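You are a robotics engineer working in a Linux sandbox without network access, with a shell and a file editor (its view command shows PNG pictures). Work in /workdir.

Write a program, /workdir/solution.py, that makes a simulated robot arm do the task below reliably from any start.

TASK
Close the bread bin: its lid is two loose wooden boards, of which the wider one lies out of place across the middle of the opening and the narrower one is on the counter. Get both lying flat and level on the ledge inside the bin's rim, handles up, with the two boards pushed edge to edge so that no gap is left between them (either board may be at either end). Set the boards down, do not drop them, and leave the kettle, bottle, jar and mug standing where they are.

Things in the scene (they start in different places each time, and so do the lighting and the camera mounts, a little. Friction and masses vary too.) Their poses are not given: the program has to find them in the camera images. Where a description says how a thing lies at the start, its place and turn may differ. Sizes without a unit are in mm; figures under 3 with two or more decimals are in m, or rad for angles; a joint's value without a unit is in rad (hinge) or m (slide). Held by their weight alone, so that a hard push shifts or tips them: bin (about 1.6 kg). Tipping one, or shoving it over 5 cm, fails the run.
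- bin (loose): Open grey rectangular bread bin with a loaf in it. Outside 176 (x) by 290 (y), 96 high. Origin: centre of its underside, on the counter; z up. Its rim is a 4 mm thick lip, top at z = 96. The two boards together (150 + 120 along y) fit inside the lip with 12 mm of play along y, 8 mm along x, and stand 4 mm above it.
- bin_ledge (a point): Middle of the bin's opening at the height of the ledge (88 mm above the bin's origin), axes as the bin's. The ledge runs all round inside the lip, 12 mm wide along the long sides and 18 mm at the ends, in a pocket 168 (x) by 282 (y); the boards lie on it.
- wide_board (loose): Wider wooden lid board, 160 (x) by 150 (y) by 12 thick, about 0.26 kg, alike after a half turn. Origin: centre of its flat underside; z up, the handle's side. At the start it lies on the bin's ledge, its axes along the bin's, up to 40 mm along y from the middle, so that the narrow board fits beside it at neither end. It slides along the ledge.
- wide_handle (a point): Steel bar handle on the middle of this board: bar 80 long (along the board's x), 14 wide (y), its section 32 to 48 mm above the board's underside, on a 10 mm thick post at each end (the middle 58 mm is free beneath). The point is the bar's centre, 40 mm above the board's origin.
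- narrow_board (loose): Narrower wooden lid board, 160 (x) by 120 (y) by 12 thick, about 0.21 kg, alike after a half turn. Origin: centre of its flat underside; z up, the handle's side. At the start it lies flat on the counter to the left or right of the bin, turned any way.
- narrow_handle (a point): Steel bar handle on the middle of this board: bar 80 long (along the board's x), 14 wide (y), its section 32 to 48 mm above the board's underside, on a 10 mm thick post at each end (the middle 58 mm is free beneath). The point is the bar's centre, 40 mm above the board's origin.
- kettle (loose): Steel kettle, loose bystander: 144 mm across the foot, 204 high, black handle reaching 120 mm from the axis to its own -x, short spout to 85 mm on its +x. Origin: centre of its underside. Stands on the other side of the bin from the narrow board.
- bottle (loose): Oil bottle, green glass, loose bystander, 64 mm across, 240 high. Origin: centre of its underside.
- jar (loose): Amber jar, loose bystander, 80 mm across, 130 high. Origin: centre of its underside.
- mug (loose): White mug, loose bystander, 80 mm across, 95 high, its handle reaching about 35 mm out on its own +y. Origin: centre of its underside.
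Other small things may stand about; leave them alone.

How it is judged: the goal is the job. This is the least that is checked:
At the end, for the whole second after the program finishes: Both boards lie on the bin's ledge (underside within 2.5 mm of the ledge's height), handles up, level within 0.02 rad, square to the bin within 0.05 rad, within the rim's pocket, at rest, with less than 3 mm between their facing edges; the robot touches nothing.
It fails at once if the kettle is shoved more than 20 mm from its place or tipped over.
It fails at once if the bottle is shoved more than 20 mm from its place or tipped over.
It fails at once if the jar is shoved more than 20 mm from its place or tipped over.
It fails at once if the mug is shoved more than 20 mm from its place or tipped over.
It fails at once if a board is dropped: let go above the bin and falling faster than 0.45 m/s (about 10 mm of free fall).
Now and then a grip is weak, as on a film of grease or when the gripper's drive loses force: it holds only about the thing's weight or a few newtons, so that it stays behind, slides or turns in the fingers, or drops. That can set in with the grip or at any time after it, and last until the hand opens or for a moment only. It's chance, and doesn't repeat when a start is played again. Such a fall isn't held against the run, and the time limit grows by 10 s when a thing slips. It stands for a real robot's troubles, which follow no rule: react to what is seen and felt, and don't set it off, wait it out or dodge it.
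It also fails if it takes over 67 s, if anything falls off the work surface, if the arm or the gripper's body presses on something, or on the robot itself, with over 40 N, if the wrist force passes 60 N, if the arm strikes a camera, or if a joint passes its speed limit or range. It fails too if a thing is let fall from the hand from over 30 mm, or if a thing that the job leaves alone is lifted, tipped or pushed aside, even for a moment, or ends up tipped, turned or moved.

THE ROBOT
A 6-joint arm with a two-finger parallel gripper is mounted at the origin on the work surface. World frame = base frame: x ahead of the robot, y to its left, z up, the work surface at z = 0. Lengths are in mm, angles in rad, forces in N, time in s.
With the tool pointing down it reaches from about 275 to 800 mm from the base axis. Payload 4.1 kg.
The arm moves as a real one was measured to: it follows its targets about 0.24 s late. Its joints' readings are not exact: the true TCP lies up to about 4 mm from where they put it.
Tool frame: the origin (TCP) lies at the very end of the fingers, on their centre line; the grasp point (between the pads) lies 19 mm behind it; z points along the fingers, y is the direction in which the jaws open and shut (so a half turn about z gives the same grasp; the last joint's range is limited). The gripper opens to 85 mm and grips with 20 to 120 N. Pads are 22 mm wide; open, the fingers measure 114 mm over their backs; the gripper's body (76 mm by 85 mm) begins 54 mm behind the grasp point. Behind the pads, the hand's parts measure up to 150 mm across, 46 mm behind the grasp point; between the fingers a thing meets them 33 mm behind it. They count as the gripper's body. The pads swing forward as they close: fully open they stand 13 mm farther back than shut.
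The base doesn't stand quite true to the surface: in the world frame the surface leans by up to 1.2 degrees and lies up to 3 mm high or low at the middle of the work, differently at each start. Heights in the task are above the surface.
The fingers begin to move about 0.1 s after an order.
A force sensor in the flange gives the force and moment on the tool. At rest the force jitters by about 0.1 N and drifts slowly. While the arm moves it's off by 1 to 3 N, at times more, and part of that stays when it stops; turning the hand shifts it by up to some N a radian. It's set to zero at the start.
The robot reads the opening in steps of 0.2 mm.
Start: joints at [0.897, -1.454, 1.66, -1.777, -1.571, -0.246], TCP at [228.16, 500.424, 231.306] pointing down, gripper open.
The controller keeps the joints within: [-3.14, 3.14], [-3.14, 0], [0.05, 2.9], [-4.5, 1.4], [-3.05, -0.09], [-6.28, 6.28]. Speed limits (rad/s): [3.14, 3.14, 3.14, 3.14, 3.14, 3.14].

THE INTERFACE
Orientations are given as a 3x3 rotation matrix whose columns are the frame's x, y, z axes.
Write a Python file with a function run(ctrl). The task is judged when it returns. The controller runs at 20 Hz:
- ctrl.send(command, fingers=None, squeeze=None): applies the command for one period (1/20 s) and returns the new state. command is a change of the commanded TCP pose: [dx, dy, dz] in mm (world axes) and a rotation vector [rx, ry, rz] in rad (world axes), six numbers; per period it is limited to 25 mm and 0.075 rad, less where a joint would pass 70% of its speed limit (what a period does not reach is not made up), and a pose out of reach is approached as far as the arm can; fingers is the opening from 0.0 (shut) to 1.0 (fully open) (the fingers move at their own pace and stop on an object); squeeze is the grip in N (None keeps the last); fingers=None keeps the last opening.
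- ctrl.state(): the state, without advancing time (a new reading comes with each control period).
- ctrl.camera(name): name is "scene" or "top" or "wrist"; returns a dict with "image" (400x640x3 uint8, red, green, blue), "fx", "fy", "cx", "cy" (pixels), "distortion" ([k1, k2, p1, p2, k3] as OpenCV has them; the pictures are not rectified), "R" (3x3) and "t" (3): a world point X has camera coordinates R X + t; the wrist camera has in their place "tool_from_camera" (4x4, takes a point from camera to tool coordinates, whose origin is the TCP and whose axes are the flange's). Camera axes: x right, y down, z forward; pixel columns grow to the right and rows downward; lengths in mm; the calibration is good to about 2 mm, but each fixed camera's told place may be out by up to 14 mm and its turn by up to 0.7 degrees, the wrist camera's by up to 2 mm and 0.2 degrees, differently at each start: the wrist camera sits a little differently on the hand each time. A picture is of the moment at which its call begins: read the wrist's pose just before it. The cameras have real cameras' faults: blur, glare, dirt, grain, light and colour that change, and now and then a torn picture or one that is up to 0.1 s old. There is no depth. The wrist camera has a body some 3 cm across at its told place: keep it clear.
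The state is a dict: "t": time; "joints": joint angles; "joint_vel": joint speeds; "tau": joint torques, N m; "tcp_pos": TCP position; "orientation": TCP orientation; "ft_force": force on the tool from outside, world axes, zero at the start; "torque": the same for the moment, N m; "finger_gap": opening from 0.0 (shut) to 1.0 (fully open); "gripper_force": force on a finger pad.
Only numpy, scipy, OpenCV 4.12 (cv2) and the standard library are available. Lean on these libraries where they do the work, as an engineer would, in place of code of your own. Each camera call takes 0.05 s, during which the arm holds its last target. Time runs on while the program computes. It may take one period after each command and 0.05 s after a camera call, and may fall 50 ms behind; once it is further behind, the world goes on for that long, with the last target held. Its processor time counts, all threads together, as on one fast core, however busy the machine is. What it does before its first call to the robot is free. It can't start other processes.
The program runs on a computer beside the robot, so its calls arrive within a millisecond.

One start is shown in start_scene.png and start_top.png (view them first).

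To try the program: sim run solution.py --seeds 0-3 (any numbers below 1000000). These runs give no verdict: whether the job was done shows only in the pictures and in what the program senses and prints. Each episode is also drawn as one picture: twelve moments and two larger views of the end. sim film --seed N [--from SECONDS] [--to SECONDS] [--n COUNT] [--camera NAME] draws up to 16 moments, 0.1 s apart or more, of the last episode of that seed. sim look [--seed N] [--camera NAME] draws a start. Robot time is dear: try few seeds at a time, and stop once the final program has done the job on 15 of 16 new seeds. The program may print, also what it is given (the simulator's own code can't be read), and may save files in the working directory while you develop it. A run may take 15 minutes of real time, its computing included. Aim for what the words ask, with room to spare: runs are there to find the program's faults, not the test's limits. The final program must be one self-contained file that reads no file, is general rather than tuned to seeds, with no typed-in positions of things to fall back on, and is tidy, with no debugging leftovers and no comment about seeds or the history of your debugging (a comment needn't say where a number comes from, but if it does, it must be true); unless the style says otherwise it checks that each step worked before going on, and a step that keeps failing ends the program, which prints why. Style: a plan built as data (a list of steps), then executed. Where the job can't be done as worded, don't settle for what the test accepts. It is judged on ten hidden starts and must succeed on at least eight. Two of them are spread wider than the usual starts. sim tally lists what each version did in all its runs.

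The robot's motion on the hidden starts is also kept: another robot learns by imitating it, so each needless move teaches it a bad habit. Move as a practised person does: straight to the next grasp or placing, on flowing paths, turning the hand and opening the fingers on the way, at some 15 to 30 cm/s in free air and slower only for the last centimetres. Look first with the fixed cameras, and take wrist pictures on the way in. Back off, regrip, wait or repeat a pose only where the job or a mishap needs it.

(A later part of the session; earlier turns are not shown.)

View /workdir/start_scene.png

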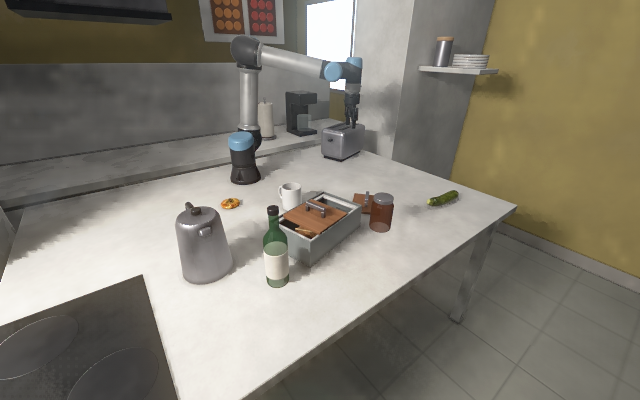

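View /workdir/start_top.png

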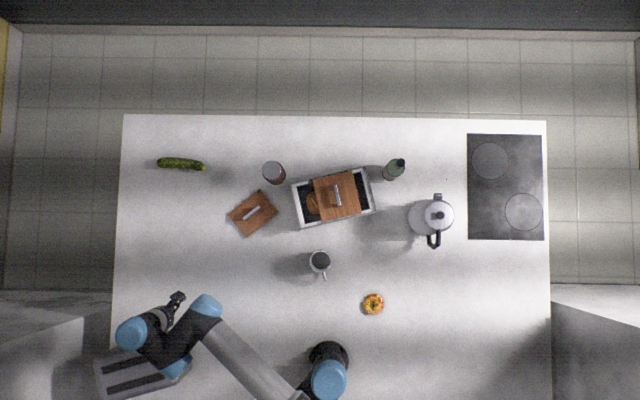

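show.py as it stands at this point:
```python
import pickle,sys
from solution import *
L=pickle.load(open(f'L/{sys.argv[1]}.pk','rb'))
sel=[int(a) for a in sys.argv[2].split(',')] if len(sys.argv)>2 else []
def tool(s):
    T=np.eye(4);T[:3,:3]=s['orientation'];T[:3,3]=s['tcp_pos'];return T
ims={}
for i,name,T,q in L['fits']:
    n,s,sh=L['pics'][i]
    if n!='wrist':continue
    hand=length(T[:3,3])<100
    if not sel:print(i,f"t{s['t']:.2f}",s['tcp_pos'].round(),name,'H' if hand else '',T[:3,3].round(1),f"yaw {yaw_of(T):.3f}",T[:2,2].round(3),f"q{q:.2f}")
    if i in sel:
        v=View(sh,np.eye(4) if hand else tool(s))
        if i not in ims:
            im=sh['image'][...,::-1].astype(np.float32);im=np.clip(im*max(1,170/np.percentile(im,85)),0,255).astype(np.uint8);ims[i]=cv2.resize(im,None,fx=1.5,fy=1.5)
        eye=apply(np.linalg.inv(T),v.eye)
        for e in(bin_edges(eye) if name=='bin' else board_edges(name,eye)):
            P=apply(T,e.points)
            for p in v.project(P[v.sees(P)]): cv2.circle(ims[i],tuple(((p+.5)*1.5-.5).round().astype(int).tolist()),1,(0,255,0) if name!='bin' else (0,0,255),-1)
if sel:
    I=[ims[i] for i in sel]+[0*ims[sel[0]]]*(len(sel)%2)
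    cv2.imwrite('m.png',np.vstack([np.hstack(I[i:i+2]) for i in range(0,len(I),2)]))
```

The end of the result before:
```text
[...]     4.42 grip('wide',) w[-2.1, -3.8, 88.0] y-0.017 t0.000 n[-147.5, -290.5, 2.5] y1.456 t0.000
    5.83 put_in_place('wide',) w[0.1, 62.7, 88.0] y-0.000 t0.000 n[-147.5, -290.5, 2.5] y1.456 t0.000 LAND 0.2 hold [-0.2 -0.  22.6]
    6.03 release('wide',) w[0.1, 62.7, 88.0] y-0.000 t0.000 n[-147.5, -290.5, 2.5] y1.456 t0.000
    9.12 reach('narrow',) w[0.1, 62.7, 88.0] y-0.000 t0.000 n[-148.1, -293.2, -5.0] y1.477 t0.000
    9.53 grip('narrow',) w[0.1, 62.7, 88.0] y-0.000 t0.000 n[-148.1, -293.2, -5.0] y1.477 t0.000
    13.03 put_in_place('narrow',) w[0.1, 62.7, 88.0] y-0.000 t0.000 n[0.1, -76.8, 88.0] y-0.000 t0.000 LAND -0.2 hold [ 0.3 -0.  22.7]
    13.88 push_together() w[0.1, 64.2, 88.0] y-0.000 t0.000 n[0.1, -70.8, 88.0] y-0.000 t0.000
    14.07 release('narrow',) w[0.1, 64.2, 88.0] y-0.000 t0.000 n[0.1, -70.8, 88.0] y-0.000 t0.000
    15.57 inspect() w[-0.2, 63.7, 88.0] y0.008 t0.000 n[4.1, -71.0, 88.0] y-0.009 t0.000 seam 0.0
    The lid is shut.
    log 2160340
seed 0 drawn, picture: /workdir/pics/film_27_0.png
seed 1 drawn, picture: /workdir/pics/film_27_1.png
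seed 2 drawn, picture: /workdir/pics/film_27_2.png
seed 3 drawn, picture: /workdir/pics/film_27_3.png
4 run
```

```bash
cd /workdir; python show.py 2161132 | head -64; cat > fl.py <<'E'
import pickle,sys,numpy as np
L=pickle.load(open(f'L/{sys.argv[1]}.pk','rb'));a,b=map(float,sys.argv[2:4])
for c,f,s in L['st']:
    if a<=s['t']<=b:print(f"{s['t']:.2f}",c[:3].round(1),s['tcp_pos'].round(1),s['ft_force'].round(1),s['torque'].round(2),round(s['finger_gap']*85,1),round(s['gripper_force'],1))
E
python fl.py 2161132 11.2 12.8;python fl.py 2161132 28.2 29.2
```

View /workdir/pics/film_27_0.png

```text
2 t2.51 [572.  91. 236.] wide  [614.4  34.   94.9] yaw -0.322 [-0. -0.] q0.79
2 t2.51 [572.  91. 236.] bin  [602.5   0.9   6.9] yaw -0.341 [-0. -0.] q0.40
3 t2.71 [599.  58. 222.] wide  [615.9  33.3  86.1] yaw -0.330 [-0. -0.] q0.98
3 t2.71 [599.  58. 222.] bin  [602.1   1.8  -1.9] yaw -0.328 [-0. -0.] q0.79
4 t2.91 [611.  41. 196.] wide  [615.1  33.9  86.7] yaw -0.326 [-0. -0.] q0.98
4 t2.91 [611.  41. 196.] bin  [601.6   4.6  -1.3] yaw -0.324 [-0. -0.] q0.25
5 t3.11 [615.  35. 162.] wide  [613.7  34.1  86.8] yaw -0.323 [-0. -0.] q0.98
5 t3.11 [615.  35. 162.] bin  [601.3   4.7  -1.2] yaw -0.324 [-0. -0.] q0.23
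6 t5.31 [622.  62. 109.] wide  [619.1  63.3  86.7] yaw -0.323 [-0. -0.] q0.94
7 t7.01 [ 573. -207.  198.] narrow  [ 561.9 -284.9    1.3] yaw -1.842 [-0.  0.] q1.00
8 t7.21 [ 565. -250.  185.] narrow  [ 561.2 -285.     1.4] yaw -1.841 [-0. -0.] q1.00
9 t7.41 [ 562. -274.  155.] narrow  [ 560.2 -288.6   -7.9] yaw -1.864 [-0. -0.] q1.00
10 t7.61 [ 562. -283.  114.] narrow  [ 559.7 -284.1   -3.7] yaw -1.841 [-0.  0.] q0.87
11 t7.81 [ 562. -285.   74.] narrow  [ 559.6 -284.2   -2.3] yaw -1.838 [-0. -0.] q0.99
12 t8.66 [ 562. -285.   24.] narrow H [-0.4  1.1 26. ] yaw -0.002 [ 0.005 -0.   ] q1.00
13 t8.96 [ 561. -285.   27.] narrow H [-0.4  1.1 25.9] yaw -0.002 [ 0.008 -0.   ] q1.00
14 t9.26 [ 562. -285.   64.] narrow H [-0.4  1.1 26.4] yaw -0.002 [-0.004  0.   ] q1.00
15 t9.56 [ 561. -283.  127.] narrow H [-0.6  1.1 26.1] yaw -0.002 [ 0.005 -0.   ] q1.00
16 t9.86 [ 553. -258.  163.] narrow H [-1.4  1.1 27.2] yaw -0.002 [-0.002 -0.   ] q1.00
17 t10.16 [ 540. -209.  170.] narrow H [-1.8  1.1 26.2] yaw -0.002 [ 0.01 -0.  ] q1.00
18 t10.46 [ 541. -156.  171.] narrow H [-1.7  1.1 21.2] yaw -0.002 [0.007 0.   ] q0.06
19 t10.76 [ 560. -106.  170.] narrow H [-1.   1.  27.2] yaw -0.002 [-0.004  0.   ] q0.72
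20 t12.71 [579. -64. 115.] narrow  [579.6 -65.7  86.7] yaw -0.323 [-0. -0.] q0.95
21 t14.21 [578.   9. 238.] bin  [601.5   2.4  -1.3] yaw -0.324 [-0. -0.] q0.00
21 t14.21 [578.   9. 238.] wide  [621.2  66.5  86.7] yaw -0.323 [-0. -0.] q0.82
21 t14.21 [578.   9. 238.] narrow  [581.5 -66.3  86.7] yaw -0.330 [-0. -0.] q1.00
22 t14.26 [578.   9. 239.] bin  [601.5   2.4  -1.3] yaw -0.324 [-0. -0.] q0.00
22 t14.26 [578.   9. 239.] wide  [622.   66.7  86.7] yaw -0.324 [-0. -0.] q0.82
22 t14.26 [578.   9. 239.] narrow  [581.6 -67.3  86.7] yaw -0.327 [-0. -0.] q0.96
23 t14.31 [578.  10. 239.] bin  [601.5   2.4  -1.3] yaw -0.324 [-0. -0.] q0.00
23 t14.31 [578.  10. 239.] wide  [621.1  66.5  86.7] yaw -0.324 [-0. -0.] q0.61
23 t14.31 [578.  10. 239.] narrow  [581.5 -65.6  86.7] yaw -0.326 [-0. -0.] q0.99
24 t15.51 [555.  18. 275.] bin  [602.7   4.5  -1.3] yaw -0.314 [-0. -0.] q0.64
24 t15.51 [555.  18. 275.] wide  [620.8  67.5  86.7] yaw -0.324 [ 0. -0.] q0.58
24 t15.51 [555.  18. 275.] narrow  [581.  -66.3  86.7] yaw -0.332 [-0. -0.] q0.87
25 t15.71 [555.  18. 275.] narrow  [582.2 -63.8  92.5] yaw -0.327 [-0. -0.] q0.99
26 t15.91 [557.   9. 275.] narrow  [582.7 -63.7  95.7] yaw -0.326 [-0. -0.] q0.99
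27 t16.11 [565. -12. 278.] narrow  [582.5 -64.6  94.5] yaw -0.328 [-0.  0.] q0.99
28 t16.31 [574. -36. 275.] narrow  [582.  -66.6  90.3] yaw -0.332 [-0.  0.] q1.00
29 t16.51 [580. -54. 253.] narrow  [581.4 -67.6  91.1] yaw -0.321 [-0. -0.] q0.99
30 t16.71 [583. -62. 216.] narrow  [580.4 -67.   90.2] yaw -0.320 [-0. -0.] q0.99
31 t16.91 [583. -64. 176.] narrow  [580.  -67.   90.3] yaw -0.321 [-0. -0.] q1.00
32 t20.26 [558. -60. 274.] bin  [601.5   2.4  -1.3] yaw -0.324 [-0. -0.] q0.00
32 t20.26 [558. -60. 274.] wide  [619.   68.3  86.7] yaw -0.330 [ 0. -0.] q0.77
32 t20.26 [558. -60. 274.] narrow  [579.1 -67.9  90.3] yaw -0.320 [-0. -0.] q1.00
33 t20.46 [558. -60. 275.] narrow  [581.  -68.2  95.6] yaw -0.315 [-0. -0.] q0.93
34 t20.66 [565. -62. 275.] narrow  [581.2 -67.8  92.9] yaw -0.318 [-0. -0.] q1.00
35 t20.86 [573. -65. 268.] narrow  [581.3 -68.   92.5] yaw -0.321 [-0. -0.] q1.00
36 t21.06 [579. -67. 243.] narrow  [580.9 -68.2  91.7] yaw -0.319 [-0. -0.] q1.00
37 t21.26 [581. -68. 205.] narrow  [580.1 -68.7  89.8] yaw -0.316 [-0. -0.] q1.00
38 t21.46 [582. -68. 166.] narrow  [579.2 -68.6  87. ] yaw -0.319 [-0. -0.] q1.00
39 t23.36 [582. -64. 115.] narrow  [580.5 -65.2  86.7] yaw -0.314 [-0. -0.] q0.97
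40 t24.86 [578.   9. 238.] bin  [601.5   2.4  -1.3] yaw -0.324 [-0. -0.] q0.00
40 t24.86 [578.   9. 238.] wide  [621.9  67.9  86.7] yaw -0.315 [-0. -0.] q0.82
40 t24.86 [578.   9. 238.] narrow  [582.6 -66.5  86.7] yaw -0.321 [-0. -0.] q0.96
41 t24.91 [578.   9. 239.] bin  [601.5   2.4  -1.3] yaw -0.324 [-0. -0.] q0.00
41 t24.91 [578.   9. 239.] wide  [624.3  70.   86.7] yaw -0.372 [-0. -0.] q0.03
41 t24.91 [578.   9. 239.] narrow  [578.9 -73.1  86.7] yaw -0.320 [-0. -0.] q0.18
42 t24.96 [578.  10. 239.] bin  [601.5   2.4  -1.3] yaw -0.324 [-0. -0.] q0.00
42 t24.96 [578.  10. 239.] wide  [622.6  67.5  86.7] yaw -0.321 [-0. -0.] q0.87
42 t24.96 [578.  10. 239.] narrow  [583.5 -64.5  86.7] yaw -0.316 [ 0. -0.] q0.65
43 t26.16 [555.  18. 275.] bin  [603.2   5.2  -1.3] yaw -0.309 [-0. -0.] q0.69
43 t26.16 [555.  18. 275.] wide  [621.2  68.3  86.7] yaw -0.322 [-0. -0.] q0.75
43 t26.16 [555.  18. 275.] narrow  [581.9 -65.4  86.7] yaw -0.325 [-0. -0.] q0.91
11.21 [ 0.   0.  -2.5] [576.3 -72.1 137.3] [ 6.9 -9.  -3.3] [-0.34 -0.28 -0.11] 12.8 61.0
11.26 [ 0.   0.  -2.1] [576.5 -71.5 133.3] [  6.6 -10.9  -2.2] [-0.36 -0.26 -0.1 ] 12.8 61.0
11.31 [ 0.   0.  -1.7] [576.7 -71.  129.6] [  7.3 -10.6  -2.4] [-0.34 -0.27 -0.1 ] 12.8 61.0
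11.36 [ 0.   0.  -1.5] [576.8 -70.8 126.3] [  6.9 -10.3  -2.5] [-0.34 -0.28 -0.11] 12.8 61.0
11.41 [ 0.   0.  -1.2] [576.9 -70.6 123.5] [  7.9 -10.7  -3.5] [-0.34 -0.28 -0.11] 12.8 61.0
11.46 [ 0.  0. -1.] [576.9 -70.5 121.1] [  8.2 -10.4  -3.2] [-0.36 -0.29 -0.1 ] 12.8 61.0
11.51 [ 0.   0.  -0.9] [577.  -70.4 119.1] [ 7.5 -9.8 -3.4] [-0.34 -0.27 -0.11] 12.8 61.0
11.56 [ 0.   0.  -0.8] [577.  -70.3 117.3] [ 7.1 -9.8 -2.2] [-0.34 -0.27 -0.1 ] 12.8 61.0
11.61 [ 0.   0.  -0.7] [577.  -70.3 115.8] [  6.2 -10.   -1.5] [-0.3  -0.21 -0.1 ] 12.8 61.1
11.66 [ 0.   0.  -0.6] [577.1 -70.3 114.6] [  6.4 -10.3   3. ] [-0.27 -0.38 -0.09] 12.8 61.7
11.71 [-0.  -0.   4.3] [577.4 -70.4 114. ] [ 4.5 -9.6 14.6] [-0.08  0.06 -0.12] 12.8 63.1
11.76 [0.  0.  0.3] [577.7 -70.5 114. ] [ 3.9 -9.3 16.4] [ 0.01  0.28 -0.16] 12.8 63.7
11.81 [0.3 1.  0. ] [577.7 -70.5 114.1] [  7.8 -10.4   7.7] [-0.28 -0.74 -0.13] 12.8 62.5
11.86 [0.2 0.7 0. ] [577.6 -70.4 114.1] [  8.5 -10.7   3.4] [-0.39 -0.94 -0.14] 12.8 61.8
11.91 [0.2 0.6 0. ] [577.6 -70.2 114.3] [  8.5 -10.9   2.5] [-0.45 -0.83 -0.2 ] 12.8 61.6
11.96 [0.2 0.6 0. ] [577.6 -69.8 114.5] [  8.5 -11.    1.6] [-0.54 -0.66 -0.21] 12.8 61.6
12.01 [0.2 0.6 0. ] [577.7 -69.4 114.6] [  7.7 -11.4   0.7] [-0.51 -0.57 -0.18] 12.8 61.5
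12.06 [0.2 0.6 0. ] [577.8 -68.9 114.7] [  7.6 -10.6   0.5] [-0.5  -0.53 -0.17] 12.8 61.5
12.11 [0.2 0.6 0. ] [577.9 -68.3 114.8] [  7.6 -10.9   0.9] [-0.48 -0.51 -0.18] 12.8 61.4
12.16 [0.2 0.6 0. ] [578.1 -67.8 114.9] [  7.5 -10.5   0.3] [-0.48 -0.5  -0.16] 12.8 61.4
12.21 [0.2 0.6 0. ] [578.3 -67.2 114.9] [  7.1 -10.9   0.6] [-0.48 -0.49 -0.18] 12.8 61.4
12.26 [0.1 0.4 0. ] [578.4 -66.7 115. ] [  6.9 -10.6   0.6] [-0.63 -0.46 -0.13] 12.8 61.4
12.31 [0. 0. 0.] [578.6 -66.2 115. ] [  6.5 -10.9   0.7] [-0.62 -0.37 -0.14] 12.8 61.4
12.36 [0. 0. 0.] [578.8 -65.7 115. ] [  6.8 -10.6   0.5] [-0.61 -0.38 -0.14] 12.8 61.4
12.41 [0. 0. 0.] [578.9 -65.3 115. ] [  6.1 -10.8   0.4] [-0.62 -0.38 -0.15] 12.8 61.4
12.46 [0. 0. 0.] [579. -65. 115.] [  6.3 -10.8   0.5] [-0.63 -0.39 -0.15] 12.8 61.4
12.51 [0. 0. 0.] [579.1 -64.8 115. ] [  7.  -10.7   0.4] [-0.63 -0.41 -0.15] 12.8 61.4
12.56 [0. 0. 0.] [579.1 -64.7 115. ] [  6.9 -10.9   0.5] [-0.63 -0.41 -0.16] 12.8 61.4
12.61 [0. 0. 0.] [579.1 -64.6 115. ] [  7.  -10.9   0.6] [-0.63 -0.4  -0.15] 12.8 61.4
12.66 [0. 0. 0.] [579.1 -64.4 115. ] [ 7.7 -9.7  0.2] [-0.35 -0.25 -0.12] 18.7 0.0
12.71 [0. 0. 0.] [579.1 -64.3 114.9] [ 7.6 -9.8 -0. ] [-0.34 -0.26 -0.11] 26.0 0.0
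28.21 [0. 0. 0.] [583.4 -63.5 117.3] [ 7.2 -9.2 -0.5] [-0.35 -0.27 -0.12] 42.2 0.0
28.26 [0. 0. 0.] [583.4 -63.5 116.8] [ 6.9 -9.6 -0.6] [-0.35 -0.27 -0.11] 34.7 0.0
28.31 [0. 0. 0.] [583.4 -63.5 116.4] [ 7.2 -9.8 -0.2] [-0.34 -0.27 -0.11] 27.3 0.0
28.36 [0. 0. 0.] [583.4 -63.5 116.2] [ 7.6 -9.7  0.2] [-0.35 -0.28 -0.11] 19.8 0.0
28.41 [0. 0. 0.] [583.4 -64.  116.2] [ 8.3 -3.3 16.7] [ 1.6  -0.37 -0.1 ] 12.8 51.0
28.46 [0. 0. 0.] [583.6 -63.8 116.3] [  5.7 -11.5   5.3] [-0.67  0.15 -0.12] 12.6 61.1
28.56 [0.  0.  1.9] [583.6 -63.8 116.3] [  5.2 -11.5   6.4] [-0.57  0.29 -0.14] 12.6 61.2
28.61 [0.  0.  3.7] [583.6 -63.8 116.3] [  7.4 -11.5   2.1] [-0.66 -0.28 -0.11] 12.6 60.7
28.66 [-0.  -0.   5.6] [583.5 -63.6 116.6] [ 8.2 -9.5 -0.7] [-0.23 -0.37 -0.12] 13.4 27.6
28.71 [-0.  -0.   7.5] [583.3 -63.5 117.6] [ 7.7 -9.3 -1.9] [-0.34 -0.28 -0.12] 13.6 11.9
28.76 [-0.1 -0.1  9.4] [583.2 -63.5 119.9] [ 7.2 -9.6 -1.3] [-0.33 -0.28 -0.11] 13.6 9.4
28.86 [-0.2 -0.2  9.3] [583.3 -63.6 128.4] [  6.3 -11.8  -0.5] [-0.76 -0.12 -0.1 ] 13.6 7.0
28.91 [-0.3 -0.3  7.2] [583.4 -63.7 133.2] [  7.1 -10.8  -1. ] [-0.59 -0.2  -0.1 ] 13.6 5.2
28.96 [-0.4 -0.4  5.3] [583.3 -63.8 138.5] [ 7.5 -8.7 -0.3] [-0.25 -0.28 -0.11] 13.2 3.8
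29.01 [-0.5 -0.4  3.4] [583.3 -63.8 144.3] [ 8.3 -9.7  0.5] [-0.32 -0.26 -0.1 ] 5.3 0.0
29.06 [  0.8   0.5 -12.3] [583.1 -64.  150.1] [ 7.5 -9.2  0.6] [-0.35 -0.25 -0.11] 0.2 0.0
29.11 [  0.8   0.5 -12.3] [583.1 -64.3 154.8] [ 7.4 -9.9  1.8] [-0.38 -0.23 -0.12] 0.0 0.0
29.16 [0. 0. 0.] [583.2 -64.4 156.2] [  7.8 -10.5   1.8] [-0.4  -0.26 -0.1 ] 0.0 0.0
Exception ignored on flushing sys.stdout:
BrokenPipeError: [Errno 32] Broken pipe
```

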